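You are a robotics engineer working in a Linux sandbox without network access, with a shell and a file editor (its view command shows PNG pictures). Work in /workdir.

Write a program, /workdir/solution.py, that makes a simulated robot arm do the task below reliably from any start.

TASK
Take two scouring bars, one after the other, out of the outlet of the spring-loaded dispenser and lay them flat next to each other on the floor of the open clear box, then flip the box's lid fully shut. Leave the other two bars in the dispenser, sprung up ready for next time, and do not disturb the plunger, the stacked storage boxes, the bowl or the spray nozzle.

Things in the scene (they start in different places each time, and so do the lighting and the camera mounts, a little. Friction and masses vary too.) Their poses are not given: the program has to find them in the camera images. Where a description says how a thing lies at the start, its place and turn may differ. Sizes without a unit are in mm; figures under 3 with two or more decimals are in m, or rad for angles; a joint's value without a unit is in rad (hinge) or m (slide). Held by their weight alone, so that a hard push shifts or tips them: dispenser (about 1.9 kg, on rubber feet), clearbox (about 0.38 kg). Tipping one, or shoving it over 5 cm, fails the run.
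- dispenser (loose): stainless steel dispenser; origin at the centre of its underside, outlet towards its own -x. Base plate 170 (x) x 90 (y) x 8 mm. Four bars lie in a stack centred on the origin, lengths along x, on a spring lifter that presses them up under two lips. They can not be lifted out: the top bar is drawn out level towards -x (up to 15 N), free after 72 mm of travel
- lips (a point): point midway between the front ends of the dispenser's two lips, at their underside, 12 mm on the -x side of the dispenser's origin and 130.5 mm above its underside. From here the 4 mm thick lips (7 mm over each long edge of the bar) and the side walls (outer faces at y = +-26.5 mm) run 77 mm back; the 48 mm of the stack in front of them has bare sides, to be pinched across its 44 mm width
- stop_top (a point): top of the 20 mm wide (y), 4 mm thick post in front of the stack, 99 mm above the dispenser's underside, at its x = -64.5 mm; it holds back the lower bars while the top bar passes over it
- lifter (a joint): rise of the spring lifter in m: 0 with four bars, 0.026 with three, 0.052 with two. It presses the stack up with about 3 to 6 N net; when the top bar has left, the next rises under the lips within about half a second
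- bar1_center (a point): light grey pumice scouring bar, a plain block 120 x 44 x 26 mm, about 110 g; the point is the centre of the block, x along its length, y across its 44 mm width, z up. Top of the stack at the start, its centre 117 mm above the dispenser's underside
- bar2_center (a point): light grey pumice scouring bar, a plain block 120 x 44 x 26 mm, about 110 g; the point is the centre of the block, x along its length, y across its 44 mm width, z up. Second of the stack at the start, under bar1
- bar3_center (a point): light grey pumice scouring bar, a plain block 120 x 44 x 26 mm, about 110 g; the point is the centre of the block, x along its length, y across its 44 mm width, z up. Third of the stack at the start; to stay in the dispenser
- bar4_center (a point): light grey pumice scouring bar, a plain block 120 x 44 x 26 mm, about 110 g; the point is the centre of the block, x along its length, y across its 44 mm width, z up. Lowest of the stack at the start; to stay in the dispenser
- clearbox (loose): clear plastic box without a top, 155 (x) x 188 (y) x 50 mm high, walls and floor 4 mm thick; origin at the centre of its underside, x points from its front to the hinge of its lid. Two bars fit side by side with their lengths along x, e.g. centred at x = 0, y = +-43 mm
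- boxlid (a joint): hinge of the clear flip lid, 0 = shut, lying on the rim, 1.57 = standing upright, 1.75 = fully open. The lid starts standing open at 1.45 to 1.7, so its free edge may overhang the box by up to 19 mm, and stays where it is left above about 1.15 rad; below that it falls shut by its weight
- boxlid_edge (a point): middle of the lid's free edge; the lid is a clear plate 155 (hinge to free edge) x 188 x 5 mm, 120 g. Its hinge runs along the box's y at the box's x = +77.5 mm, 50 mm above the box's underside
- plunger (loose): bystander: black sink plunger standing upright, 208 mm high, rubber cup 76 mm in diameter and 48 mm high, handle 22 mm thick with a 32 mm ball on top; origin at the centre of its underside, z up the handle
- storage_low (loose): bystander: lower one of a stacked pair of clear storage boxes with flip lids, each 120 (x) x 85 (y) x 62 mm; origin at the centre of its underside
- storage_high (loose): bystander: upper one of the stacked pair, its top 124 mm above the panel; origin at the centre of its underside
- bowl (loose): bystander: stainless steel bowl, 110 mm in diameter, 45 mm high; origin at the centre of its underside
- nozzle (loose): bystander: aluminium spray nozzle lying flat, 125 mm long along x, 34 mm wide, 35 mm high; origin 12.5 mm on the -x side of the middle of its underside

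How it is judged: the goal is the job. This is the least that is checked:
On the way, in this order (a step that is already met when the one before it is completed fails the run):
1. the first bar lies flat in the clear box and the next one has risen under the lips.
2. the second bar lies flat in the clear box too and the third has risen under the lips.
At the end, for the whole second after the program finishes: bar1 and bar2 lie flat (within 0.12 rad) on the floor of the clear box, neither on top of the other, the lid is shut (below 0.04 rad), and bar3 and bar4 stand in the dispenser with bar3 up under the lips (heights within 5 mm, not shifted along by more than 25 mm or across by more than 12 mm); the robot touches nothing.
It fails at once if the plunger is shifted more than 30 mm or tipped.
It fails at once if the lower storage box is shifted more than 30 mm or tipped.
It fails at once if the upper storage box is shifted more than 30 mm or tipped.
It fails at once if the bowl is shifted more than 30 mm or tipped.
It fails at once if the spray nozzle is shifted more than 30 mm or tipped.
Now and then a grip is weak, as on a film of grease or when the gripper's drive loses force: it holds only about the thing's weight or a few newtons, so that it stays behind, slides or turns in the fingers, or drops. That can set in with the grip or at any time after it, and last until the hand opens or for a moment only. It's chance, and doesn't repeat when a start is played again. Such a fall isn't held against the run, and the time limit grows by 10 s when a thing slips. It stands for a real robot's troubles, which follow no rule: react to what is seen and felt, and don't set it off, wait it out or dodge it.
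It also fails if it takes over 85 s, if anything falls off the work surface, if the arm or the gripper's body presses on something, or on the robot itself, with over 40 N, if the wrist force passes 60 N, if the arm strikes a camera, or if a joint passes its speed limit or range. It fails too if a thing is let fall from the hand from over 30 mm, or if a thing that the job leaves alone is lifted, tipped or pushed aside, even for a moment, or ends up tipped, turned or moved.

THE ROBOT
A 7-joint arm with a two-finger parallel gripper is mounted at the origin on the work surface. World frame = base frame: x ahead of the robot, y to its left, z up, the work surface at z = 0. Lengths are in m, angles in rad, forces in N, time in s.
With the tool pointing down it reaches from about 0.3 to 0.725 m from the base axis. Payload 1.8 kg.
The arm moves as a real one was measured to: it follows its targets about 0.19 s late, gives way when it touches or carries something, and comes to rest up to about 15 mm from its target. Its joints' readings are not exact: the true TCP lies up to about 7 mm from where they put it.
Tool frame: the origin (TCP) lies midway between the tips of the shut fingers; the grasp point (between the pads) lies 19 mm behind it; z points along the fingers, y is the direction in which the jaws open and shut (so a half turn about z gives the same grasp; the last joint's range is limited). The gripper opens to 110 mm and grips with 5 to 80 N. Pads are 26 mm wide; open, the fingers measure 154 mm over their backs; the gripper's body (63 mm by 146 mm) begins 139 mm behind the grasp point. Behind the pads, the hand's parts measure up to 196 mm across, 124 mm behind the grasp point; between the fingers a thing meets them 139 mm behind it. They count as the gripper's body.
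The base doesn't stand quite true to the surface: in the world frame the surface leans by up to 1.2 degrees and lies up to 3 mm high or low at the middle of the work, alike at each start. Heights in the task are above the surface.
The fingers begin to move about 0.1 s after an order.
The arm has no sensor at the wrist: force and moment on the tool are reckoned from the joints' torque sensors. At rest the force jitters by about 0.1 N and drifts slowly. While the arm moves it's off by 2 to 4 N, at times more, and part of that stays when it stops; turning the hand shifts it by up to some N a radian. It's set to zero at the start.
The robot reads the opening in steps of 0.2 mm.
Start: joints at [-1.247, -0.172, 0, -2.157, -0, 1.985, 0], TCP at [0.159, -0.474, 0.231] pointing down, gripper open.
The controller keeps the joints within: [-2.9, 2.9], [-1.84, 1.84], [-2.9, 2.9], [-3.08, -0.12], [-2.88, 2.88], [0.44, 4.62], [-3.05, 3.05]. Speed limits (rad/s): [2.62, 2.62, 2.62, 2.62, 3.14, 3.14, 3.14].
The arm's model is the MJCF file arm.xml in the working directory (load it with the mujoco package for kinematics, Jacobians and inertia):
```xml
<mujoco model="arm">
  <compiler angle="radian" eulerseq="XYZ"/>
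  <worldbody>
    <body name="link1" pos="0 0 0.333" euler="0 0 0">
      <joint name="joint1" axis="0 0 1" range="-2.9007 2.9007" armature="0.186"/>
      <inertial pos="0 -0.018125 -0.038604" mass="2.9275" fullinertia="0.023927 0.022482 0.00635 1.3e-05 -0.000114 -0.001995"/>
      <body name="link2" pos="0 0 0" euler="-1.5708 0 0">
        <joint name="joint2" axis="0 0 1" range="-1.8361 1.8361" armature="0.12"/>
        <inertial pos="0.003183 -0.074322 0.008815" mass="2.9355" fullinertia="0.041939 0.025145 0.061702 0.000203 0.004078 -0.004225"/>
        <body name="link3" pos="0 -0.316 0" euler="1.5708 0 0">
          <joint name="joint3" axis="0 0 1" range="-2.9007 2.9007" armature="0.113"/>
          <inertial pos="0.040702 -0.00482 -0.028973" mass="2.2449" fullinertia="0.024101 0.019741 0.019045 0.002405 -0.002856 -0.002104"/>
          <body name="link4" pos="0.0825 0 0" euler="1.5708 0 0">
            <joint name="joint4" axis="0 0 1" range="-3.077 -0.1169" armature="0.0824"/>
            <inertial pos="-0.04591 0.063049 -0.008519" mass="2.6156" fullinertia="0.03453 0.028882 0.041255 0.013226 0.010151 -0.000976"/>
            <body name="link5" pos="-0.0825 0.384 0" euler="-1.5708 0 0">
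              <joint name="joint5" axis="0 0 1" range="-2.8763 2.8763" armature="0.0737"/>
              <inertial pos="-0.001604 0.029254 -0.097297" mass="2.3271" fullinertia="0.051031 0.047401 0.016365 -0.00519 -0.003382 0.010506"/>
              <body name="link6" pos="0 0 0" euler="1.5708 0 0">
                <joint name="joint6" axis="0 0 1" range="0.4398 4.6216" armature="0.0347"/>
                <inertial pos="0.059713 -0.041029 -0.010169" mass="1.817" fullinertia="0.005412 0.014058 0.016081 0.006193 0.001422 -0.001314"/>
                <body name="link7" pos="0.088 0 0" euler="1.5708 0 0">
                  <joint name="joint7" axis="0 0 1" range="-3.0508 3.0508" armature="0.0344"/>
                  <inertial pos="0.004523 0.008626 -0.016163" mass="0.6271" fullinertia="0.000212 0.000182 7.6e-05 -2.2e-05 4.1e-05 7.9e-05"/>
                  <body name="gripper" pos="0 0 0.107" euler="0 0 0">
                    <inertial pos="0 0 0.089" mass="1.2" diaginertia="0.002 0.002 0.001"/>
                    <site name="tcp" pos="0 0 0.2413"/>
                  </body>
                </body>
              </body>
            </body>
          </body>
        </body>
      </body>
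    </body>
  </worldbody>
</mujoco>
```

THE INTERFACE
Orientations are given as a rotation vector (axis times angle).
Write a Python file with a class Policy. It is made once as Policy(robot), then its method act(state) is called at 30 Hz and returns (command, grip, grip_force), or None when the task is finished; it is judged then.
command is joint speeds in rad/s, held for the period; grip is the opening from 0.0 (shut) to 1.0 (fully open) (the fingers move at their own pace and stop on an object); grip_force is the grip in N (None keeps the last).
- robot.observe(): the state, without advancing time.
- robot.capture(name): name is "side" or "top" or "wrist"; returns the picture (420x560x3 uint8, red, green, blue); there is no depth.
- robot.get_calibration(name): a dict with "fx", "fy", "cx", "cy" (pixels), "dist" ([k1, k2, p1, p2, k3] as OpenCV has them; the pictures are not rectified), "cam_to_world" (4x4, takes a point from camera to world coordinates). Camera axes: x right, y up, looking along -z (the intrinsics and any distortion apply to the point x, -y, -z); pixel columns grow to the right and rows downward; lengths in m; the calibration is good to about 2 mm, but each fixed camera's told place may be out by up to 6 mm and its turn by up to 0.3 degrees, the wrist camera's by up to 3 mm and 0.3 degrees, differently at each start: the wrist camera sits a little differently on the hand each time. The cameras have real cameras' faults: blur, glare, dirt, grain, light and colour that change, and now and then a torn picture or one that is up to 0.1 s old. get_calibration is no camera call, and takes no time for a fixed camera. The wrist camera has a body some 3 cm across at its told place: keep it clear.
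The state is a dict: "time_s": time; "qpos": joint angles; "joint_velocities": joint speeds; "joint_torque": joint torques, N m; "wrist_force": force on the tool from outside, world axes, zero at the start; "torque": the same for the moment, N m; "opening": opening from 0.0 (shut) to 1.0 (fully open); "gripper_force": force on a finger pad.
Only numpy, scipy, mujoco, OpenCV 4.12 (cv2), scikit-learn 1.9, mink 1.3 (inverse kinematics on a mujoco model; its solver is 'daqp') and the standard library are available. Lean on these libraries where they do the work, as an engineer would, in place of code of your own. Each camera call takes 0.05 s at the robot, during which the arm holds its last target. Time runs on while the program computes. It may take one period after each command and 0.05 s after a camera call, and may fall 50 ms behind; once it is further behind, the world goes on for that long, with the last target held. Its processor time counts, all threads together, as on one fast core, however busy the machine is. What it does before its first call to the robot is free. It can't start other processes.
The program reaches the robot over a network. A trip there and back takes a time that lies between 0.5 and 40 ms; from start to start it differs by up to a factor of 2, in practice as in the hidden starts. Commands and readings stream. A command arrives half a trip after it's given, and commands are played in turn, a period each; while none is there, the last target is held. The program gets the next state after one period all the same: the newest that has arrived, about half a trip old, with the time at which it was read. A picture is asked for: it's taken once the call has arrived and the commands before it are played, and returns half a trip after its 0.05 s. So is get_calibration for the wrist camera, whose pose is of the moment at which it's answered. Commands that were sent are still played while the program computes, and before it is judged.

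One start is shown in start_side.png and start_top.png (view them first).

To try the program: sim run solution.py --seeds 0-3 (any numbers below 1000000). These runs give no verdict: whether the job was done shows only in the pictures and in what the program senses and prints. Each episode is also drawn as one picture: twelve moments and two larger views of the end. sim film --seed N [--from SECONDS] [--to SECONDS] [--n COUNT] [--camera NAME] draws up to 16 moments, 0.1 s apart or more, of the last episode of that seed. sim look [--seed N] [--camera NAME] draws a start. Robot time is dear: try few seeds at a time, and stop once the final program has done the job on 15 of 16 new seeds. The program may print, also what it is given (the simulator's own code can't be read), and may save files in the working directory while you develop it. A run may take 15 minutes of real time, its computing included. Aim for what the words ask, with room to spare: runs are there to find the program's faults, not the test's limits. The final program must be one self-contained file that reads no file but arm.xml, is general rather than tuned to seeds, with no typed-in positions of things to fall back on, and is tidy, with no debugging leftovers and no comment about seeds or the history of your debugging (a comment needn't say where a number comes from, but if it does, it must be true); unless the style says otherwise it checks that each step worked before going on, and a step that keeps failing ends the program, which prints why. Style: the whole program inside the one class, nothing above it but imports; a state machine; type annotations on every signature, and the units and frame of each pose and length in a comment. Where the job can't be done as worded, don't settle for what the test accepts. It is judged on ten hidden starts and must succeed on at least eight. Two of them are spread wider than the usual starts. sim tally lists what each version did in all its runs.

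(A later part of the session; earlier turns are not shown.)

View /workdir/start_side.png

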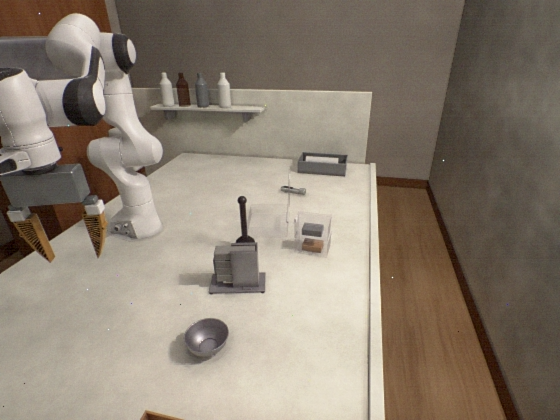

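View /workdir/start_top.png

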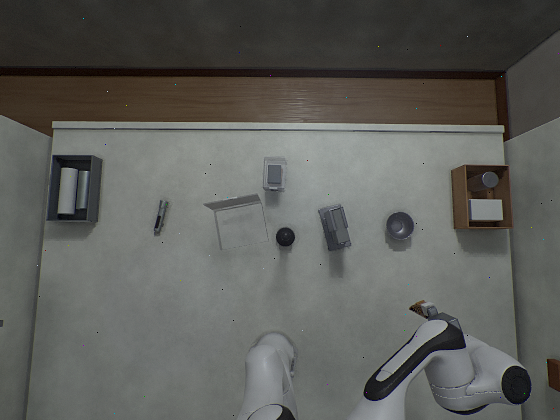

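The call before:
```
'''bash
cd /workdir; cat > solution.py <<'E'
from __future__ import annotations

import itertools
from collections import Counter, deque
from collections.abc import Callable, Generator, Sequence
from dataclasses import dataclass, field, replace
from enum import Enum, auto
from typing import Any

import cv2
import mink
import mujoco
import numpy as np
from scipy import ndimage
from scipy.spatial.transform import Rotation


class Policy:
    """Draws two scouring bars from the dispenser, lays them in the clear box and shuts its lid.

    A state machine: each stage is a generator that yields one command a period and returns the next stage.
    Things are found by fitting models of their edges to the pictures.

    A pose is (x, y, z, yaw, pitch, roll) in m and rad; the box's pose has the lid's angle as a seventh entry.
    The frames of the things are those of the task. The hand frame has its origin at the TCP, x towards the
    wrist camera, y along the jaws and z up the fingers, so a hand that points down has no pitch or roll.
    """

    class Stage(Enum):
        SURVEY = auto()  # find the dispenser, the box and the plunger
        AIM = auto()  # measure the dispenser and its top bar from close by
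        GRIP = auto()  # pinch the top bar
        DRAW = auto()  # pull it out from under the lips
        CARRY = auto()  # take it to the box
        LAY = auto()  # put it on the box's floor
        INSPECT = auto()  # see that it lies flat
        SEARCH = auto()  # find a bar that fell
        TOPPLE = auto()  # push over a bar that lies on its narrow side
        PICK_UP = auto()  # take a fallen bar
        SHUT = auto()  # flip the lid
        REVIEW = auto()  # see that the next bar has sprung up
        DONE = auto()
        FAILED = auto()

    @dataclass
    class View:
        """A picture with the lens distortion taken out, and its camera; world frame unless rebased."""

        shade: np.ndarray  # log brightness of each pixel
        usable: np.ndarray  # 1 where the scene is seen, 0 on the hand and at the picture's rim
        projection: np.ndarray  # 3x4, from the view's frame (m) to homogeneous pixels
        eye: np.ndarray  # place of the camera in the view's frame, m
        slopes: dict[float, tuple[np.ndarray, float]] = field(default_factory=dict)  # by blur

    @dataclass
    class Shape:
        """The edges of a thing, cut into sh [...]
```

        pose, _ = self.fit(self.dispenser_shape, self.dispenser, (0.006, 0.006, 0.003, 0.03, 0, 0), [view], self.FULL)
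        pose, match = self.fit(self.lips_shape, pose, (0.002, 0.002, 0.003, 0.015, 0, 0), [view], self.FINE)
        if match < 0.7:
            return "the dispenser's lips can't be made out"
        view = self.rebased(view, pose)
        # Dispenser frame, m and rad: the top bar at any travel, sprung up or a bar's thickness lower.
        tried = np.array([(-travel, 0, self.TOP_BAR - sunk, 0, 0, 0)
                          for travel in np.arange(-0.002, self.FREE + 0.004, 0.0005) for sunk in (0, 0.026)])
        bar = tried[self.match(self.top_bar_shape, tried, view, 1.5).mean(axis=1).argmax()]
        self.dispenser, self.drawn_out = pose, -bar[0]
        if self.lips_level is not None:
            self.dispenser[2] = self.lips_level - self.LIPS_TOP
        return None if bar[2] == self.TOP_BAR else "no bar has risen under the lips"

    def measure_held(self, view: View) -> None:
        """See how the bar sits in the jaws: as before, slid along, or swivelled about the pinch."""
        views = [self.rebased(view, self.hand())]
        spread = (0.005, 0.0015, 0.003, 0.005, 0.07, 0)  # m, rad
        held, match = self.fit(self.bar_shape, self.held, spread, views, self.FULL)
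        if match < 1.3 or np.abs((held - self.held)[[0, 4]] / (0.004, 0.08)).max() > 1:
            arm = self.SEAT[:3] - self.PINCH  # hand frame, m
            guesses = [np.r_[self.PINCH + Rotation.from_euler("y", pitch).apply(arm + (slid, 0, 0)), 0, pitch, 0]
                       for pitch in np.arange(-0.6, 1.9, 0.3) for slid in (0, 0.022)]
            rough = [self.fit(self.bar_shape, guess, (0.008, 0.001, 0.008, 0, 0.12, 0), views, self.WIDE)
                     for guess in guesses]
            fine = [self.fit(self.bar_shape, pose, spread, views, self.FINE) for pose, _ in self.best(rough, 3)]
            held, _ = self.best([(held, match + 0.05), *fine], 1)[0]
        self.held = held

    def new_patches(self, top: View) -> list[tuple[np.ndarray, float]]:
        """Where the top picture has darkened since the start, biggest first: middle (pixels), world yaw (rad)."""
        darker = cv2.GaussianBlur(self.first_top.shade - top.shade, (0, 0), 1.0)
        darker -= cv2.medianBlur(np.uint8(np.clip(darker * 100 + 128, 0, 255)), 41) / 100 - 1.28
        pixels = np.dstack(np.meshgrid(*map(np.arange, darker.shape[::-1])))
        places = self.on_level(top, pixels, 0.02)  # world frame, m
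        darker[(places[..., 0] < 0.16) | (places[..., 0] > 0.8) | (np.abs(places[..., 1]) > 0.55)] = 0
        darker[np.linalg.norm(places[..., :2] - self.home[:2], axis=2) < 0.2] = 0
        for bar in self.laid:
            bar = self.compose(self.box, bar)
            darker[(np.abs((places - bar[:3]) @ self.turn_of(bar))[..., :2] < self.BAR[:2] + 0.01).all(axis=2)] = 0
        darker = ndimage.grey_opening(darker, size=4)
        labels, count = ndimage.label(darker > max(0.5 * darker.max(), 0.06))
        patches = []
        for label in np.argsort(-ndimage.sum(darker, labels, np.arange(1, count + 1)))[:2] + 1:
            inside = labels == label
            axis = np.linalg.eigh(np.cov(places[inside][:, :2].T))[1][:, 1]
            patches.append((pixels[inside].mean(axis=0), float(np.arctan2(axis[1], axis[0]))))
        return patches

    def fit_fallen(self, top: View, pixel: np.ndarray, yaw: float, views: Sequence[View]) -> tuple[np.ndarray, float]:
        """Try the ways in which a bar can come to rest at a pixel of the top view; returns a world pose and its match."""
        rests = [(yaw, 0, roll, 0) for roll in (0, np.pi / 2, -0.5, 0.5)]  # yaw, pitch, roll (rad), support (m)
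        rests += [(yaw, 0, 0, support) for support in (0.028, 0.05, self.LIPS_TOP)]
        rests += itertools.product([yaw], (-0.9, -0.45, -0.2, 0.2, 0.45, 0.9), (0, np.pi / 2), [0])
        rests += itertools.product(yaw + np.arange(8) * np.pi / 4, (1.25, np.pi / 2), [0], [0])
        rough = []
        for *angles, support in rests:
            height = self.box[2] + support + np.abs(self.turn_of(np.r_[0, 0, 0, angles])[2]) @ self.BAR  # m
            guess = np.r_[self.on_level(top, pixel, height), angles]
            spread = (0.012, 0.012, 0.003, 0.3 if angles[1] > 1 else 0.12, 0.08, 0.06)  # m, rad
            rough.append(self.fit(self.bar_shape, guess, spread, views, self.WIDE))
        spread = (0.003, 0.003, 0.003, 0.05, 0.06, 0.08)  # m, rad
        return self.best([self.fit(self.bar_shape, pose, spread, views, self.FINE)
                          for pose, _ in self.best(rough, 6)], 1)[0]

    def holding(self) -> bool:
        return 0.035 < self.state["opening"] * self.STROKE < 0.05

    def lies_well(self, bar: np.ndarray) -> bool:
        """Whether a bar (box frame, m and rad) lies flat on the box's floor and leaves room for one still to come."""
        turn = self.turn_of(bar)
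        extent = np.abs(turn[:2]) @ self.BAR  # half sizes along the box's x and y, m
        flat = abs(turn[2, 2]) > np.cos(0.16) and abs(bar[2] - self.FLOOR - self.BAR[2]) < 0.011
        inside = (np.abs(bar[:2]) + extent < (0.079, 0.095)).all()
        return bool(flat and inside and (self.laid or abs(bar[1]) - extent[1] > 0.004))

    def count_laid(self, bar: np.ndarray) -> Stage:
        """Note a bar (box frame, m and rad) as done."""
        self.laid.append(bar)
        return self.Stage.SHUT if len(self.laid) == 2 else self.Stage.AIM

    # ------------------------------------------------------------------ geometry

    @staticmethod
    def turn_of(pose: np.ndarray) -> np.ndarray:
        """Rotation matrix of a pose, or one for each row of poses."""
        return Rotation.from_euler("ZYX", pose[..., 3:6]).as_matrix()

    @staticmethod
    def pose_of(place: np.ndarray, turn: np.ndarray) -> np.ndarray:
        return np.r_[place, Rotation.from_matrix(turn).as_euler("ZYX")]

    def compose(self, frame: np.ndarray, pose: np.ndarray) -> np.ndarray:
        """A pose given in `frame`, expressed in the frame in which `frame` itself is given; m and rad."""
        return self.pose_of(frame[:3] + self.turn_of(frame) @ pose[:3], self.turn_of(frame) @ self.turn_of(pose))

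    def relative(self, frame: np.ndarray, pose: np.ndarray) -> np.ndarray:
        """A world pose expressed in `frame`; m and rad."""
        return self.pose_of((pose[:3] - frame[:3]) @ self.turn_of(frame), self.turn_of(frame).T @ self.turn_of(pose))

    def at(self, thing: np.ndarray, x: float, y: float, z: float, pitch: float = 0.0) -> np.ndarray:
        """World pose of the hand at a place (m) and pitch (rad) in a thing's frame."""
        return self.compose(thing, np.array([x, y, z, 0, pitch, 0]))

    def at_outlet(self, travel: float, above: float = 0.0) -> np.ndarray:
        """World pose of the hand on the top bar at a travel (m) along the dispenser's -x, or `above` (m) it."""
        return self.at(self.dispenser, -self.SEAT[0] - travel, 0, self.TOP_BAR - self.SEAT[2] + above)

    def laying(self, slope: float, lean: float, ahead: float, above: float) -> np.ndarray:
        """World pose of the hand, pitched by `lean`, with the bar pitched by `slope` (both rad).

        The bar's far lower edge is `ahead` of its place on the floor and `above` it; box frame, m.
        """
        edge = np.array([self.BAR[0] - 0.001 + ahead, self.spot, self.FLOOR + above])  # box frame, m
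        pinch = (self.PINCH - self.held[:3]) @ self.turn_of(self.held) - self.BAR * (1, 0, -1)  # from the edge, m
        place = (edge + Rotation.from_euler("y", slope).apply(pinch * (1, 0, 1))
                 - Rotation.from_euler("y", lean).apply(self.PINCH))
        return self.at(self.box, *place, lean)

    def choose_spot(self) -> float:
        """y in the box frame (m): the first bar goes away from the plunger, the second where there is most room."""
        if not self.laid:
            return -0.043 * float(np.sign(self.relative(self.box, self.plunger)[1]))
        spots = -np.sign(self.laid[0][1]) * np.arange(0.016, 0.055, 0.002)
        return max(spots, key=lambda y: self.clearance(self.at(self.box, -self.SEAT[0], y, 0.012), 0.056))

    def grasps(self, bar: np.ndarray) -> list[tuple[np.ndarray, np.ndarray]]:
        """Ways to pinch a bar (world frame) across its width near an end, best first.

        Each is the hand's world pose and the bar's pose in the hand frame; m and rad.
        """
        length, width, _ = self.turn_of(bar).T
        ways = []
        for across, reach in itertools.product((width, -width), (self.SEAT[0], 0.045, 0.02)):
            yaw, roll = np.arctan2(-across[0], across[1]), np.arcsin(across[2])
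            turn = self.turn_of(np.array([0, 0, 0, yaw, 0, roll]))
            forward, _, up = length @ turn
            pitch = (np.arctan2(-up, forward) + 0.3) % np.pi - 0.3
            twist = abs(yaw - np.arctan2(bar[1], bar[0]))  # of the last joint, rad
            if pitch < 1.75 and twist < 2.8:
                arm = np.array([reach, 0, self.SEAT[2] - self.PINCH[2]])  # pinch to the bar's centre; bar frame, m
                held = np.r_[self.PINCH + Rotation.from_euler("y", pitch).apply(arm), 0, pitch, 0]
                ways.append((twist, np.r_[bar[:3] - turn @ held[:3], yaw, 0, roll], held))
        return [way[1:] for way in sorted(ways, key=lambda way: way[0])]

    def clearance(self, hand: np.ndarray, gap: float = 0.0) -> float:
        """Least distance (m) from the hand, at a world pose and a gap (m), to the things that are known."""
        # Hand frame, m: the tapering fingers, the body and the wrist camera.
        points = [(x, side * (gap / 2 + 0.002 + 0.33 * z), z)
                  for x in (-0.013, 0, 0.013) for side in (-1, 1) for z in np.arange(0, 0.15, 0.01)]
        points += itertools.product((-0.032, 0, 0.032), np.linspace(-0.073, 0.073, 9), (0.158, 0.19))
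        points += itertools.product((0.062, 0.092), (-0.038, -0.008), [0.206])
        world = np.array(points) @ self.turn_of(hand).T + hand[:3]  # m
        lid = self.compose(self.box, np.r_[self.HINGE, 0, self.box[6] - np.pi / 2, 0])  # z along the lid
        # Each block is a world pose, and a centre and half sizes in that frame, m.
        blocks = [(self.dispenser, (0, 0, 0.067), (0.066, 0.027, 0.067)),
                  (self.dispenser, (0, 0, 0.004), (0.085, 0.045, 0.004)),
                  (self.plunger, (0, 0, 0.02), (0.036, 0.036, 0.026)),
                  (self.plunger, (0, 0, 0.104), (0.018, 0.018, 0.104)),
                  (lid, (0.003, 0, 0.078), (0.003, 0.094, 0.078))]
        blocks += [(self.box, (side * 0.0755, 0, 0.025), (0.002, 0.094, 0.025)) for side in (-1, 1)]
        blocks += [(self.box, (0, side * 0.092, 0.025), (0.0775, 0.002, 0.025)) for side in (-1, 1)]
        blocks += [(self.compose(self.box, bar), (0, 0, 0), self.BAR) for bar in self.laid]
        outside = np.vstack([np.abs((world - pose[:3]) @ self.turn_of(pose) - centre) - half
                             for pose, centre, half in blocks])
        return float((np.linalg.norm(np.maximum(outside, 0), axis=1) + np.minimum(outside.max(axis=1), 0)).min())

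    # ------------------------------------------------------------------ motion

    def hand(self) -> np.ndarray:
        """The hand's pose by the joints' readings; world frame, m and rad."""
        self.sensed.update(np.array(self.state["qpos"]))
        tcp = self.sensed.get_transform_frame_to_world("tcp", "site").as_matrix()
        return self.pose_of(tcp[:3, 3], tcp[:3, :3] @ self.TOOL_AXES)

    def follow(self, goal: np.ndarray) -> Command:
        """One period's command towards a hand pose (world frame, m and rad).

        The servo's target leads the plan by the torque that the move needs, over the servo's stiffness.
        """
        self.goal = goal
        turn = self.turn_of(goal)
        self.reach.set_target(mink.SE3.from_rotation_and_translation(mink.SO3.from_matrix(turn @ self.TOOL_AXES),
                                                                     goal[:3]))
        for _ in range(2):
            step = mink.solve_ik(self.planned, [self.reach, self.elbow], 1.0, "daqp", 1e-5, limits=self.limits)
            self.planned.integrate_inplace(step, 1.0)
        plan = self.plan
        plan.append(self.planned.q)
        speed = (plan[-1] - plan[-3]) / (2 * self.PERIOD)
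        acceleration = np.clip((plan[-1] - 2 * plan[-2] + plan[-3]) / self.PERIOD ** 2, -6, 6)

        model, data = self.planned.model, self.planned.data
        flange, tcp, inertial = np.zeros((6, 7)), np.zeros((6, 7)), np.zeros(7)
        mujoco.mj_jacBody(model, data, flange[:3], flange[3:], model.body("gripper").id)
        mujoco.mj_jacSite(model, data, tcp[:3], tcp[3:], model.site("tcp").id)
        mujoco.mj_crb(model, data)
        mujoco.mj_mulM(model, data, inertial, acceleration)
        spring = np.diag(self.JOINT_SPRING) + flange.T * self.FLANGE_SPRING @ flange
        damper = np.diag(self.JOINT_DAMPER) + flange.T * self.FLANGE_DAMPER @ flange

        error = plan[0] - self.state["qpos"]
        if self.wanted_force is not None:
            yielding = turn[:, 1:] @ turn[:, 1:].T
            error -= np.linalg.pinv(tcp)[:, :3] @ yielding @ tcp[:3] @ error
            self.trim += 2.5 * self.PERIOD * tcp[:3].T @ yielding @ (self.state["wrist_force"] - self.wanted_force)
        self.trim += 1.5 * self.PERIOD * spring @ np.clip(error, -0.01, 0.01) / (1 + np.abs(speed).max() / 0.3)
        self.friction += np.clip(np.abs(speed) / 0.03, 0, 0.5) * (np.sign(speed) * self.JOINT_FRICTION - self.friction)
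        torque = damper @ speed + inertial + self.friction + self.trim
        wanted = plan[-2] + np.linalg.solve(spring, torque) + 0.4 * error
        command = np.clip((wanted - self.target) / self.PERIOD, -1.8, 1.8)
        self.target = self.target + command * self.PERIOD
        return command, self.gap / self.STROKE, self.squeeze

    def wait(self, seconds: float) -> Steps:
        for _ in range(round(seconds / self.PERIOD)):
            yield self.follow(self.goal)

    def move(self, legs: Sequence[tuple[np.ndarray, float]], stop: Callable[[], bool] | None = None,
             settle: float = 0.3) -> Steps:
        """Go through world poses, each at its speed (m/s), rounding the corners; returns False if stopped."""
        path = [self.goal]
        for pose, speed in legs:
            change = pose - path[-1]
            seconds = max(np.linalg.norm(change[:3]) / speed, abs(change[3]) / 1.1, np.abs(change[4:]).max() / 0.7)
            path += list(np.linspace(path[-1], pose, round(seconds / self.PERIOD + 0.49) + 1)[1:])
        window = np.hanning(15)[1:-1]
        path = ndimage.convolve1d(np.pad(path, ((5, 6), (0, 0)), "edge"), window / window.sum(), 0, mode="nearest")
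        for pose in [*path, *[path[-1]] * round(settle / self.PERIOD)]:
            if stop is not None and stop():
                return False
            yield self.follow(pose)
        return True

    def route(self, pose: np.ndarray, level: float) -> list[tuple[np.ndarray, float]]:
        """Legs to a world pose: straight up to a world z (m), across, and straight down."""
        legs = [(np.r_[self.goal[:2], level, self.goal[3:]], 0.25)] if self.goal[2] < level else []
        return legs + [(np.r_[pose[:2], max(level, pose[2]), pose[3:]], 0.33), (pose, 0.22)]

    def force_passes(self, newtons: float) -> Callable[[], bool]:
        """A test for the wrist force having changed by that much from now."""
        before = np.array(self.state["wrist_force"])
        return lambda: bool(np.linalg.norm(self.state["wrist_force"] - before) > newtons)

    def touch(self, legs: Sequence[tuple[np.ndarray, float]], newtons: float, settle: float = 0.15) -> Steps:
        """Move down until something pushes back with that force, and rest there; returns whether it did."""
        before, trim = self.state["wrist_force"][2], self.trim.copy()
        if (yield from self.move(legs, lambda: self.state["wrist_force"][2] - before > newtons, settle)):
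            return False
        self.goal, self.trim = np.r_[self.goal[:2], self.hand()[2], self.goal[3:]], trim
        return True

    # ------------------------------------------------------------------ models of the things' edges

    @staticmethod
    def rectangle(x: Sequence[float], y: Sequence[float], z: float) -> list[Any]:
        """The four edges of a level rectangle; m, in the frame of the arguments."""
        corners = [(x[0], y[0], z), (x[1], y[0], z), (x[1], y[1], z), (x[0], y[1], z)]
        return [(corners[i - 1], corners[i]) for i in range(4)]

    def block(self, x: Sequence[float], y: Sequence[float], z: Sequence[float]) -> list[Any]:
        """The twelve edges of a block; m, in the frame of the arguments."""
        uprights = [((a, b, z[0]), (a, b, z[1])) for a in x for b in y]
        return self.rectangle(x, y, z[0]) + self.rectangle(x, y, z[1]) + uprights

    def make_shape(self, edges: Sequence[Any], step: float, solids: Sequence[Any] = (),
                   hinged: Sequence[Any] = ()) -> Shape:
        """Cut edges (the thing's frame, m) into strokes about `step` (m) long."""
        strokes, swings = [], []
        for index, (start, end) in enumerate(np.array([*edges, *hinged], float)):
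            knots = np.linspace(start, end, max(1, round(np.linalg.norm(end - start) / step)) + 1)
            strokes += zip(knots[:-1], knots[1:])
            swings += [index >= len(edges)] * (len(knots) - 1)
        return self.Shape(np.array(strokes), np.array(solids, float).reshape(-1, 2, 3), np.array(swings))

    def dispenser_shapes(self) -> tuple[Shape, Shape, Shape]:
        """The lips and the whole dispenser (dispenser frame, m), and what shows of its top bar (bar frame, m)."""
        top = self.LIPS_TOP
        lips = [((x, -y, top), (x, y, top)) for x, y in ((0.0612, 0.016), (0.0652, 0.0265))]
        body = self.rectangle((-0.084, 0.084), (-0.0445, 0.0445), 0.008)
        bar = [((-0.0593, -0.02, 0.013), (-0.0593, 0.02, 0.013))] * 2
        for side in (-1, 1):
            wall = side * 0.0265
            lips += [((-0.0125, y, top), (0.0612, y, top)) for y in (side * 0.016, wall)]
            lips += [((-0.0125, side * 0.016, top), (-0.0125, wall, top))] * 3  # short, so counted thrice
            body += [((-0.012, wall, 0.008), (0.065, wall, 0.008))]
            body += [((x, wall, 0.008), (x, wall, top)) for x in (-0.012, 0.065)]
            bar += [((-0.058, side * 0.0217, 0.013), (-0.014, side * 0.0217, 0.013))]
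        body += list(np.array(bar[1:]) + (0, 0, self.TOP_BAR))
        solids = [((-0.012, -0.0265, 0.008), (0.065, 0.0265, top)), ((-0.06, -0.022, 0.026), (0, 0.022, 0.13))]
        return self.make_shape(lips, 0.012), self.make_shape(lips + body, 0.012, solids), self.make_shape(bar, 0.012)

    def box_shapes(self) -> tuple[Shape, Shape]:
        """The clear box with its lid, and the lid's three free edges alone; box frame, m."""
        x, y = (-0.0775, 0.0775), (-0.094, 0.094)
        walls = self.block(x, y, (0.002, 0.05)) + self.rectangle((-0.0735, 0.0735), (-0.09, 0.09), 0.05)
        lid = self.rectangle(x, y, 0.05) + self.rectangle(x, y, 0.055)
        free = [edge for edge in lid if min(edge[0][0], edge[1][0]) < 0]
        return self.make_shape(walls, 0.025, hinged=lid), self.make_shape([], 0.025, hinged=free)

    def round_shape(self, rings: Sequence[tuple[float, float]]) -> Shape:
        """Level circles, each a radius and a z in the thing's frame, m."""
        edges = []
        for radius, z in rings:
            turn = np.linspace(0, 2 * np.pi, round(radius / 0.0018))
            ring = np.column_stack([radius * np.cos(turn), radius * np.sin(turn), np.full_like(turn, z)])
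            edges += zip(ring[:-1], ring[1:])
        return self.make_shape(edges, 0.02)

    # ------------------------------------------------------------------ vision

    def look(self, camera: str) -> View:
        """The median of three pictures, which leaves out a torn or an old one."""
        pictures = [self.robot.capture(camera).mean(axis=2, dtype=np.float32) for _ in range(3)]
        calibration = self.robot.get_calibration(camera)
        lens = np.array([[calibration["fx"], 0, calibration["cx"]],
                         [0, calibration["fy"], calibration["cy"]], [0, 0, 1]])
        picture = np.median(pictures, axis=0)
        lookup = cv2.initUndistortRectifyMap(lens, np.array(calibration["dist"]), None, lens,
                                             picture.shape[::-1], cv2.CV_32FC1)
        shade = np.log(cv2.remap(picture, *lookup, cv2.INTER_LINEAR, borderMode=cv2.BORDER_REPLICATE) + 25)
        usable = cv2.remap(np.pad(np.ones_like(picture)[4:-4, 4:-4], 4), *lookup, cv2.INTER_NEAREST)
        to_world = np.array(calibration["cam_to_world"])  # m
        view = self.View(shade, usable, lens @ np.diag([1, -1, -1]) @ np.linalg.inv(to_world)[:3], to_world[:3, 3])
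        if camera == "wrist":
            in_hand, half_gap = self.rebased(view, self.hand()), self.state["opening"] * self.STROKE / 2  # m
            for side in (-1, 1):
                finger = [(x, side * (half_gap + out), z) for x in (-0.014, 0.014)  # hand frame, m
                          for out, z in ((0, -0.002), (0.005, -0.002), (0.03, 0.05), (0.06, 0.13), (0, 0.13))]
                outline = cv2.convexHull(self.project(in_hand, np.array(finger)).astype(np.int32))
                cv2.fillConvexPoly(usable, outline, 0)
            usable[320:] = 0  # the gripper's body
        return view

    def rebased(self, view: View, frame: np.ndarray) -> View:
        """The view with its camera expressed in the frame of a pose; m and rad."""
        turn = self.turn_of(frame)
        projection = view.projection @ np.block([[turn, frame[:3, None]], [np.zeros(3), 1]])
        return replace(view, projection=projection, eye=(view.eye - frame[:3]) @ turn)

    @staticmethod
    def project(view: View, points: np.ndarray) -> np.ndarray:
        """Pixels of points given in the view's frame, m."""
        rays = points @ view.projection[:, :3].T + view.projection[:, 3]
        return (rays[..., :2] / np.maximum(rays[..., 2:], 1e-3)).astype(np.float32)

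    @staticmethod
    def on_level(view: View, pixels: np.ndarray, z: float) -> np.ndarray:
        """Where the rays of pixels meet the level at z; the view's frame, m."""
        rays = np.concatenate([pixels, np.ones_like(pixels[..., :1])], axis=-1) @ np.linalg.inv(view.projection[:, :3]).T
        return view.eye + rays * (z - view.eye[2]) / rays[..., 2:]

    @staticmethod
    def slopes(view: View, blur: float) -> tuple[np.ndarray, float]:
        """Brightness gradient at a blur (pixels) less that of soft shadows, and its size where there is only grain."""
        if blur not in view.slopes:
            band = cv2.GaussianBlur(view.shade, (0, 0), blur) - cv2.GaussianBlur(view.shade, (0, 0), 2.5 * blur)
            slope = np.dstack([cv2.Sobel(band, -1, 1, 0), cv2.Sobel(band, -1, 0, 1)]) / 8
            grain = float(np.median(np.abs(slope[::4, ::4][view.usable[::4, ::4] > 0])))
            view.slopes[blur] = slope * view.usable[..., None], 2 * grain + 0.001 / blur
        return view.slopes[blur]

    def placed(self, shape: Shape, poses: np.ndarray) -> np.ndarray:
        """Both ends of each stroke for each pose, in the poses' frame, m."""
        strokes = np.repeat(shape.strokes[None], len(poses), axis=0)
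        if shape.hinged.any():
            swing = Rotation.from_euler("y", poses[:, 6:]).as_matrix().transpose(0, 2, 1)
            strokes[:, shape.hinged] = (shape.strokes[shape.hinged] - self.HINGE) @ swing[:, None] + self.HINGE
        points = strokes.reshape(len(poses), -1, 3) @ self.turn_of(poses).transpose(0, 2, 1) + poses[:, None, :3]
        return points.reshape(strokes.shape)

    def in_sight(self, shape: Shape, pose: np.ndarray, view: View) -> Shape:
        """The shape without the strokes that its own blocks hide from the camera."""
        eye = (view.eye - pose[:3]) @ self.turn_of(pose)  # the thing's frame, m
        middles = shape.strokes.mean(axis=1)
        seen = np.ones(len(middles), bool)
        for low, high in shape.solids:
            cuts = (np.array([low + 3e-4, high - 3e-4])[:, None] - middles) / (eye - middles + 1e-9)
            seen &= np.maximum(cuts.min(axis=0).max(axis=1), 0) > cuts.max(axis=0).min(axis=1)
        return self.Shape(shape.strokes[seen], shape.solids, shape.hinged[seen])

    def match(self, shape: Shape, poses: np.ndarray, view: View, blur: float) -> np.ndarray:
        """For each pose and stroke, the log of how much more the brightness changes across it than along it."""
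        slope, grain = self.slopes(view, blur)
        ends = self.project(view, self.placed(shape, poses))
        run = ends[:, :, 1] - ends[:, :, 0]
        mean = sum(cv2.remap(slope, ends[:, :, 0] + share * run, None, cv2.INTER_LINEAR)
                   for share in (0.125, 0.375, 0.625, 0.875)) / 4
        length = np.hypot(run[..., 0], run[..., 1]) + 1e-6
        across = np.abs(mean[..., 0] * run[..., 1] - mean[..., 1] * run[..., 0]) / length
        along = np.abs(mean[..., 0] * run[..., 0] + mean[..., 1] * run[..., 1]) / length
        return np.log((across + grain) / (2 * along + grain)) * np.minimum(length / 4, 1)

    def fit(self, shape: Shape, guess: np.ndarray, spread: Sequence[float], views: Sequence[View],
            rounds: Sequence[tuple[float, float]]) -> tuple[np.ndarray, float]:
        """The pose near `guess` (the views' frame) whose edges match the views best, and its mean match.

        `spread` says how far off each entry of the guess may be (m, rad). Each round tries random poses
        about the best so far, scattered so that they shift the strokes by the round's number of pixels.
        """
        axes = np.diag(spread)[np.flatnonzero(spread)]
        parts = [(self.in_sight(shape, guess, view), view) for view in views]
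        nudged = np.vstack([guess, guess + axes])
        ends = np.hstack([self.project(view, self.placed(part, nudged)) for part, view in parts])
        normals = (ends[0, :, 1] - ends[0, :, 0])[:, ::-1] * (1, -1)
        normals /= np.linalg.norm(normals, axis=1, keepdims=True) + 1e-6
        shifts = ((ends[1:] - ends[0]).mean(axis=2) * normals).sum(axis=2)  # pixels per spread
        kept, match = np.zeros((1, len(axes))), 0.0
        for pixels, blur in rounds:
            scatter = np.linalg.inv(shifts @ shifts.T / len(normals) / pixels ** 2 + 0.7 * np.eye(len(axes)))
            steps = self.random.multivariate_normal(np.zeros(len(axes)), scatter, 250)
            tried = np.vstack([kept, kept.mean(axis=0), kept[self.random.integers(len(kept), size=250)] + steps])
            matches = np.hstack([self.match(part, guess + tried @ axes, view, blur) for part, view in parts]).mean(axis=1)
            best = np.argsort(0.005 * (tried ** 2).sum(axis=1) - matches)[:10]
            kept, match = tried[best], float(matches[best[0]])
        return guess + kept[:3].mean(axis=0) @ axes, match

    @staticmethod
    def best(fits: Sequence[tuple[Any, float]], count: int) -> list[tuple[Any, float]]:
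        return sorted(fits, key=lambda fit: -fit[1])[:count]

    def plan_view(self, view: View, z: float) -> tuple[np.ndarray, np.ndarray]:
        """Cosine and sine of twice the edges' normal angle on the search grid at a world z (m); 0 where no edge is."""
        pixels = self.project(view, np.dstack([*self.grid, np.full_like(self.grid[0], z)]))
        shade = cv2.remap(cv2.GaussianBlur(view.shade, (0, 0), 0.7), pixels, None, cv2.INTER_LINEAR,
                          borderMode=cv2.BORDER_REPLICATE)
        usable = cv2.remap(view.usable, pixels, None, cv2.INTER_NEAREST)
        square = (cv2.Sobel(shade, -1, 0, 1) + 1j * cv2.Sobel(shade, -1, 1, 0)) ** 2 * usable
        cosine, sine, power = (cv2.GaussianBlur(np.float32(part), (0, 0), 1.0)
                               for part in (square.real, square.imag, np.abs(square)))
        power += 3 * np.median(power[usable > 0]) + 3e-4
        return cosine / power, sine / power

    def find(self, shape: Shape, upright: np.ndarray, yaws: np.ndarray, spread: Sequence[float],
             views: Sequence[View]) -> tuple[list[np.ndarray], float]:
        """Search the whole reach for a thing; `upright` is its pose at the world's origin (m, rad).

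        Its level edges vote for places and yaws, and the likeliest are fitted. Returns the winner's
        world pose in each view, and its mean match.
        """
        strokes = self.placed(shape, upright[None])[0]
        strokes = strokes[np.abs(strokes[:, 0, 2] - strokes[:, 1, 2]) < 1e-3]
        middles, runs = strokes.mean(axis=1), strokes[:, 1] - strokes[:, 0]
        layers = np.round(middles[:, 2] / 0.012).astype(int)
        rim = 50  # cells
        rows, columns = np.array(self.grid[0].shape) - 2 * rim
        votes = np.zeros((len(yaws), rows, columns), np.float32)
        for view in views:
            plans = {layer: self.plan_view(view, middles[layers == layer, 2].mean()) for layer in set(layers)}
            for vote, yaw in zip(votes, yaws):
                cells = np.round(Rotation.from_euler("z", yaw).apply(middles)[:, :2] / self.CELL).astype(int) + rim
                angles = 2 * (np.arctan2(runs[:, 1], runs[:, 0]) + yaw + np.pi / 2)
                total = np.zeros((rows, columns), np.float32)
                for (row, column), angle, layer in zip(cells, angles, layers):
                    cosine, sine = (plan[row:row + rows, column:column + columns] for plan in plans[layer])
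                    total += cosine * float(np.cos(angle)) + sine * float(np.sin(angle))
                vote += cv2.GaussianBlur(cv2.dilate(total, np.ones((5, 5))), (0, 0), 1.5)
        peaks, fits = votes.max(axis=0), []
        for _ in range(4):
            row, column = np.unravel_index(peaks.argmax(), peaks.shape)
            peaks[max(row - 6, 0):row + 7, max(column - 6, 0):column + 7] = -np.inf
            guess = upright.copy()
            guess[:2] = [axis[row + rim, column + rim] for axis in self.grid]
            guess[3] = yaws[votes[:, row, column].argmax()]
            poses, matches = zip(*(self.fit(shape, guess, spread, [view], self.ROUGH) for view in views))
            fits.append((list(poses), float(np.mean(matches))))
        return self.best(fits, 1)[0]
E
cat > dev/wrap.txt <<'E'


import pickle as _pk, time as _tm, sys as _sys
_P = Policy
class _R:
    def __init__(s, r, p): s.r = r; s.p = p; s.pics = []; s.buf = []
    def capture(s, n):
        im = s.r.capture(n); s.buf.append(im); return im
    def get_calibration(s, n):
        c = s.r.get_calibration(n); p = s.p
        s.pics.append(dict(n=n, ims=s.buf, c=c, st=p.state, hand=p.hand(), stage=p.stage.name,
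             mem={k: np.array(getattr(p, k)) for k in ('box','dispenser','plunger','held','laid','spot','home')})); s.buf = []; return c
class Policy(_P):
    def __init__(s, robot):
        _P.__init__(s, _R(robot, s)); s.log = []; s.last = None
        np.set_printoptions(precision=3, suppress=True, linewidth=200)
    def dump(s):
        if not hasattr(s, 'fn'): s.fn = f'data/run_{_tm.time():.3f}.pkl'; print('FILE', s.fn)
        _pk.dump((s.robot.pics, s.log), open(s.fn, 'wb'))
    def fit(s, shape, guess, spread, views, rounds):
        r = _P.fit(s, shape, guess, spread, views, rounds)
        who = _sys._getframe(1).f_code.co_name
        if rounds is s.FULL or (rounds is s.FINE and who == 'measure_dispenser'): print('~', len(s.robot.pics)-1, who, r[0], round(r[1], 2))
        return r
    def find(s, *a):
        r = _P.find(s, *a); print('~ find', r[0][0][:4], r[0][1][:4], round(r[1], 2)); return r
    def fit_fallen(s, *a):
        r = _P.fit_fallen(s, *a); print('fallen', r); return r
    def inject(s, out): return out
    def act(s, st):
        try: out = _P.act(s, st)
        except Exception:
            s.dump(); raise
        if s.stage != s.last:
            s.last = s.stage; s.t0 = st['time_s']; print('~', round(st['time_s'], 1), s.stage.name, 'held', s.held[[0,2,4]], 'out %.4f spot %.3f' % (s.drawn_out, s.spot), s.lips_level)
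        s.log.append(dict(st, goal=s.goal.copy(), hand=s.hand(), target=s.target.copy(), gap=s.gap, stage=s.stage.name))
        if out is None or len(s.log) in (300, 900, 1500, 2100): s.dump()
        return out and s.inject(out)
E
sed -i 's/^grep -v FILE.*/grep -v -e FILE -e "^    ~" dev\/out_$3.txt/' dev/go.sh
dev/go.sh solution.py 2-5 c; grep -v FILE dev/out_c.txt | head -120
```

```text
seed 2: ran (35.76 s, 2.14 s of it while the program computed)
  peaks (forces smoothed over 0.04 s; joint_speed as a share of its limit): {'wrist_N': 6.35, 'joint_speed': 0.32}
  printed:
    9.0 s, AIM: no bar has risen under the lips; on to AIM.
    10.3 s, AIM: no bar has risen under the lips; on to AIM.
    19.5 s, DRAW: the bar stays behind in the fingers; on to AIM.
    25.5 s, DRAW: the bar stays behind in the fingers; on to AIM.
    26.7 s, AIM: no bar has risen under the lips; on to AIM.
    32.9 s, DRAW: the bar stays behind in the fingers; on to AIM.
    Giving up, AIM keeps failing: no bar has risen under the lips.
seed 3: stopped at 85.00 s: out of time (85.0 s, 3.52 s of it while the program computed)
  peaks (forces smoothed over 0.04 s; joint_speed as a share of its limit): {'wrist_N': 15.15, 'joint_speed': 0.41}
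  printed:
    18.9 s, DRAW: the bar stays behind in the fingers; on to AIM.
    45.9 s, DRAW: the bar stays behind in the fingers; on to AIM.
    66.1 s, INSPECT: the bar doesn't lie flat at its spot; on to SEARCH.
    fallen (array([ 0.491,  0.195,  0.029,  2.901, -0.084,  0.107]), 1.2932809591293335)
    78.5 s, PICK_UP: the fingers missed the bar; on to SEARCH.
seed 4: ran (22.57 s, 1.5 s of it while the program computed)
  peaks (forces smoothed over 0.04 s; joint_speed as a share of its limit): {'wrist_N': 6.59, 'joint_speed': 0.35}
  printed:
    16.1 s, DRAW: the bar stays behind in the fingers; on to AIM.
    17.2 s, AIM: no bar has risen under the lips; on to AIM.
    18.5 s, AIM: no bar has risen under the lips; on to AIM.
    19.7 s, AIM: no bar has risen under the lips; on to AIM.
    Giving up, AIM keeps failing: no bar has risen under the lips.
seed 5: ran (28.3 s, 1.88 s of it while the program computed)
  peaks (forces smoothed over 0.04 s; joint_speed as a share of its limit): {'wrist_N': 3.89, 'joint_speed': 0.32}
  printed:
    16.0 s, DRAW: the bar stays behind in the fingers; on to AIM.
    22.0 s, DRAW: the bar stays behind in the fingers; on to AIM.
    23.2 s, AIM: no bar has risen under the lips; on to AIM.
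    24.3 s, AIM: no bar has risen under the lips; on to AIM.
    25.5 s, AIM: no bar has risen under the lips; on to AIM.
    Giving up, AIM keeps failing: no bar has risen under the lips.
seed 2 drawn, picture: /workdir/pics/film_22_2.png
seed 3 drawn, picture: /workdir/pics/film_22_3.png
seed 4 drawn, picture: /workdir/pics/film_22_4.png
seed 5 drawn, picture: /workdir/pics/film_22_5.png
4 run
seed 2: ran (35.76 s, 2.14 s of it while the program computed)
  peaks (forces smoothed over 0.04 s; joint_speed as a share of its limit): {'wrist_N': 6.35, 'joint_speed': 0.32}
  printed:
    ~ 0.0 SURVEY held [0.034 0.005 0.   ] out 0.0000 spot 0.000 None
    ~ find [ 0.606  0.233  0.    -0.235] [ 0.605  0.215  0.    -0.257] 1.09
    ~ find [0.377 0.018 0.    0.   ] [0.376 0.007 0.    0.   ] 1.54
    ~ find [ 0.483 -0.296  0.    -0.264] [ 0.472 -0.292  0.    -0.287] 1.01
    ~ 1 survey [ 0.475 -0.293  0.    -0.255  0.     0.     1.687] 0.87
    ~ 2 measure_box [ 0.475 -0.29   0.001 -0.283  0.     0.     1.657] 1.08
    ~ 5.8 AIM held [0.034 0.005 0.   ] out 0.0000 spot 0.000 None
    ~ 3 measure_dispenser [ 0.599  0.225  0.004 -0.268  0.     0.   ] 1.67
    ~ 3 measure_dispenser [ 0.599  0.225  0.004 -0.267  0.     0.   ] 2.22
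    9.0 s, AIM: no bar has risen under the lips; on to AIM.
    ~ 4 measure_dispenser [ 0.599  0.226  0.003 -0.267  0.     0.   ] 1.57
    ~ 4 measure_dispenser [ 0.599  0.226  0.003 -0.274  0.     0.   ] 2.29
    10.3 s, AIM: no bar has risen under the lips; on to AIM.
    ~ 5 measure_dispenser [ 0.599  0.226  0.002 -0.279  0.     0.   ] 1.49
    ~ 5 measure_dispenser [ 0.599  0.226 -0.    -0.275  0.     0.   ] 2.18
    ~ 14.9 GRIP held [0.034 0.005 0.   ] out 0.0015 spot 0.000 0.13666255147228004
    ~ 16.9 DRAW held [0.034 0.005 0.   ] out 0.0015 spot 0.000 0.13666255147228004
    ~ 6 pull_in_legs [-0.002  0.    -0.001  0.013  0.     0.   ] 2.01
    ~ 6 measure_held [ 0.035 -0.002 -0.004  0.002  0.149  0.   ] 1.35
    19.5 s, DRAW: the bar stays behind in the fingers; on to AIM.
    ~ 19.5 AIM held [ 0.063 -0.017  0.027] out -0.0055 spot 0.000 0.13666255147228004
    ~ 7 measure_dispenser [ 0.599  0.226 -0.    -0.271  0.     0.   ] 1.5
    ~ 7 measure_dispenser [ 0.599  0.226  0.002 -0.268  0.     0.   ] 2.23
    ~ 20.6 GRIP held [0.034 0.005 0.   ] out 0.0210 spot 0.000 0.13666255147228004
    ~ 23.0 DRAW held [0.034 0.005 0.   ] out 0.0210 spot 0.000 0.13666255147228004
    ~ 8 pull_in_legs [-0.002  0.     0.     0.006  0.     0.   ] 1.83
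    ~ 8 measure_held [ 0.033 -0.001  0.005 -0.002 -0.147  0.   ] 1.25
    25.5 s, DRAW: the bar stays behind in the fingers; on to AIM.
    ~ 25.5 AIM held [ 0.07  -0.003 -0.015] out 0.0074 spot 0.000 0.13666255147228004
    ~ 9 measure_dispenser [ 0.599  0.226  0.003 -0.271  0.     0.   ] 1.48
    ~ 9 measure_dispenser [ 0.599  0.226  0.002 -0.272  0.     0.   ] 2.2
    26.7 s, AIM: no bar has risen under the lips; on to AIM.
    ~ 10 measure_dispenser [ 0.599  0.226  0.003 -0.268  0.     0.   ] 1.43
    ~ 10 measure_dispenser [ 0.599  0.226  0.001 -0.273  0.     0.   ] 2.14
    ~ 27.9 GRIP held [0.034 0.005 0.   ] out 0.0430 spot 0.000 0.13666255147228004
    ~ 30.3 DRAW held [0.034 0.005 0.   ] out 0.0430 spot 0.000 0.13666255147228004
    ~ 11 pull_in_legs [-0.002 -0.     0.001  0.011  0.     0.   ] 1.24
    ~ 11 measure_held [ 0.058 -0.001  0.006 -0.006  0.057  0.   ] 1.57
    32.9 s, DRAW: the bar stays behind in the fingers; on to AIM.
    ~ 32.9 AIM held [0.058 0.006 0.057] out 0.0456 spot 0.000 0.13666255147228004
    ~ 12 measure_dispenser [ 0.599  0.226  0.003 -0.272  0.     0.   ] 1.5
    ~ 12 measure_dispenser [ 0.599  0.226  0.002 -0.272  0.     0.   ] 2.22
    Giving up, AIM keeps failing: no bar has risen under the lips.
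    ~ 34.1 FAILED held [0.058 0.006 0.057] out 0.0545 spot 0.000 0.13666255147228004
seed 3: stopped at 85.00 s: out of time (85.0 s, 3.52 s of it while the program computed)
  peaks (forces smoothed over 0.04 s; joint_speed as a share of its limit): {'wrist_N': 15.15, 'joint_speed': 0.41}
  printed:
    ~ 0.0 SURVEY held [0.034 0.005 0.   ] out 0.0000 spot 0.000 None
    ~ find [ 0.507 -0.298  0.     0.025] [ 0.499 -0.311  0.     0.022] 1.01
    ~ find [0.408 0.043 0.    0.   ] [0.411 0.041 0.    0.   ] 1.62
    ~ find [ 0.528  0.248  0.    -0.189] [ 0.546  0.253  0.    -0.224] 1.12
    ~ 1 survey [ 0.546  0.253  0.    -0.224  0.     0.     1.534] 0.83
    ~ 2 measure_box [ 0.54   0.26  -0.003 -0.226  0.     0.     1.576] 1.18
    ~ 5.8 AIM held [0.034 0.005 0.   ] out 0.0000 spot 0.000 None
    ~ 3 measure_dispenser [ 0.501 -0.304  0.004  0.035  0.     0.   ] 1.68
    ~ 3 measure_dispenser [ 0.501 -0.304  0.005  0.029  0.     0.   ] 2.04
    ~ 12.7 GRIP held [0.034 0.005 0.   ] out 0.0005 spot 0.000 0.13846819658769216
    ~ 14.8 DRAW held [0.034 0.005 0.   ] out 0.0005 spot 0.000 0.13846819658769216
    ~ 4 pull_in_legs [0.    0.001 0.001 0.016 0.    0.   ] 1.99
    ~ 4 measure_held [ 0.036 -0.004  0.004  0.006  0.03   0.   ] 1.42
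    ~ 5 pull_in_legs [-0.     0.     0.     0.016  0.     0.   ] 1.61
    ~ 5 measure_held [ 0.035 -0.005  0.003 -0.002  0.012  0.   ] 0.96
    18.9 s, DRAW: the bar stays behind in the fingers; on to AIM.
    ~ 18.9 AIM held [ 0.088 -0.009 -0.063] out -0.0026 spot 0.000 0.13846819658769216
    ~ 6 measure_dispenser [ 0.501 -0.304  0.005  0.034  0.     0.   ] 1.48
    ~ 6 measure_dispenser [ 0.501 -0.304  0.005  0.036  0.     0.   ] 2.25
    ~ 20.1 GRIP held [0.034 0.005 0.   ] out 0.0490 spot 0.000 0.13846819658769216
    ~ 22.5 DRAW held [0.034 0.005 0.   ] out 0.0490 spot 0.000 0.13846819658769216
    ~ 7 pull_in_legs [-0.     0.001 -0.003  0.004  0.     0.   ] 1.27
    ~ 7 measure_held [ 0.033  0.003 -0.001  0.004  0.069  0.   ] 1.4
    ~ 25.4 CARRY held [ 0.033 -0.001  0.069] out 0.0790 spot 0.043 0.13846819658769216
    ~ 8 measure_held [ 0.033  0.     0.002  0.014 -0.043  0.   ] 1.71
    ~ 29.3 LAY held [ 0.033  0.002 -0.043] out 0.0790 spot 0.043 0.13846819658769216
    ~ 9 measure_held [ 0.034  0.     0.003  0.021 -0.04   0.   ] 1.64
    ~ 34.5 INSPECT held [ 0.034  0.003 -0.04 ] out 0.0790 spot 0.043 0.13846819658769216
    ~ 10 measure_box [ 0.541  0.26  -0.    -0.223  0.     0.     1.569] 1.21
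    ~ 10 inspect [ 0.005  0.046  0.007 -0.002 -0.081  0.105] 2.04
    ~ 36.1 AIM held [ 0.034  0.003 -0.04 ] out 0.0790 spot 0.043 0.13846819658769216
    ~ 11 measure_dispenser [ 0.501 -0.304  0.006  0.028  0.     0.   ] 1.76
    ~ 11 measure_dispenser [ 0.501 -0.304  0.006  0.031  0.     0.   ] 2.42
    ~ 39.5 GRIP held [0.034 0.005 0.   ] out 0.0005 spot 0.043 0.13846819658769216
    ~ 41.9 DRAW held [0.034 0.005 0.   ] out 0.0005 spot 0.043 0.13846819658769216
    ~ 12 pull_in_legs [-0.     0.001  0.001  0.015  0.     0.   ] 1.94
    ~ 12 measure_held [ 0.034 -0.002  0.001  0.001  0.049  0.   ] 1.41
    ~ 13 pull_in_legs [0.    0.001 0.001 0.011 0.    0.   ] 1.66
    ~ 13 measure_held [ 0.035 -0.    -0.002 -0.003  0.227  0.   ] 1.18
    45.9 s, DRAW: the bar stays behind in the fingers; on to AIM.
    ~ 45.9 AIM held [0.088 0.003 0.017] out -0.0027 spot 0.043 0.13846819658769216
    ~ 14 measure_dispenser [ 0.501 -0.304  0.008  0.031  0.     0.   ] 1.52
    ~ 14 measure_dispenser [ 0.501 -0.304  0.005  0.037  0.     0.   ] 2.22
    ~ 47.1 GRIP held [0.034 0.005 0.   ] out 0.0500 spot 0.043 0.13846819658769216
    ~ 49.5 DRAW held [0.034 0.005 0.   ] out 0.0500 spot 0.043 0.13846819658769216
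    ~ 15 pull_in_legs [-0.     0.001 -0.001  0.002  0.     0.   ] 1.18
    ~ 15 measure_held [ 0.033  0.002 -0.003 -0.009  0.213  0.   ] 1.57
    ~ 52.7 CARRY held [ 0.033 -0.003  0.213] out 0.0792 spot -0.028 0.13846819658769216
    ~ 16 measure_held [ 0.03  -0.    -0.009 -0.005  0.109  0.   ] 1.49
    ~ 56.4 LAY held [ 0.057 -0.04   0.991] out 0.0792 spot -0.028 0.13846819658769216
    ~ 17 measure_held [ 0.056  0.    -0.039  0.008  0.992  0.   ] 1.61
    ~ 64.6 INSPECT held [ 0.056 -0.039  0.992] out 0.0792 spot -0.028 0.13846819658769216
    ~ 18 measure_box [ 0.533  0.261  0.001 -0.263  0.     0.     1.513] 0.94
    ~ 18 inspect [-0.022 -0.031  0.001  0.021 -0.048 -0.033] 1.7
    66.1 s, INSPECT: the bar doesn't lie flat at its spot; on to SEARCH.
    ~ 66.1 SEARCH held [ 0.056 -0.039  0.992] out 0.0792 spot -0.028 0.13846819658769216
    fallen (array([ 0.491,  0.195,  0.029,  2.901, -0.084,  0.107]), 1.2932809591293335)
    ~ 21 search [ 0.527  0.261  0.001 -0.259  0.     0.     1.544] 0.68
    ~ 73.4 PICK_UP held [0.02  0.003 0.084] out 0.0792 spot -0.028 0.13846819658769216
    78.5 s, PICK_UP: the fingers missed the bar; on to SEARCH.
    ~ 78.5 SEARCH held [0.02  0.003 0.084] out 0.0792 spot -0.028 0.13846819658769216
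seed 4: ran (22.57 s, 1.5 s of it while the program computed)
  peaks (forces smoothed over 0.04 s; joint_speed as a share of its limit): {'wrist_N': 6.59, 'joint_speed': 0.35}
  printed:
    ~ 0.0 SURVEY held [0.034 0.005 0.   ] out 0.0000 spot 0.000 None
    ~ find [ 0.591  0.168  0.    -0.264] [ 0.601  0.155  0.    -0.26 ] 0.94
    ~ find [0.351 0.038 0.    0.   ] [0.357 0.033 0.    0.   ] 1.57
    ~ find [ 0.469 -0.129  0.    -0.171] [ 0.466 -0.124  0.    -0.208] 0.85
    ~ 1 survey [ 0.466 -0.122  0.    -0.211  0.     0.     1.548] 0.77
    ~ 2 measure_box [ 0.466 -0.123 -0.002 -0.21   0.     0.     1.551] 1.16
```

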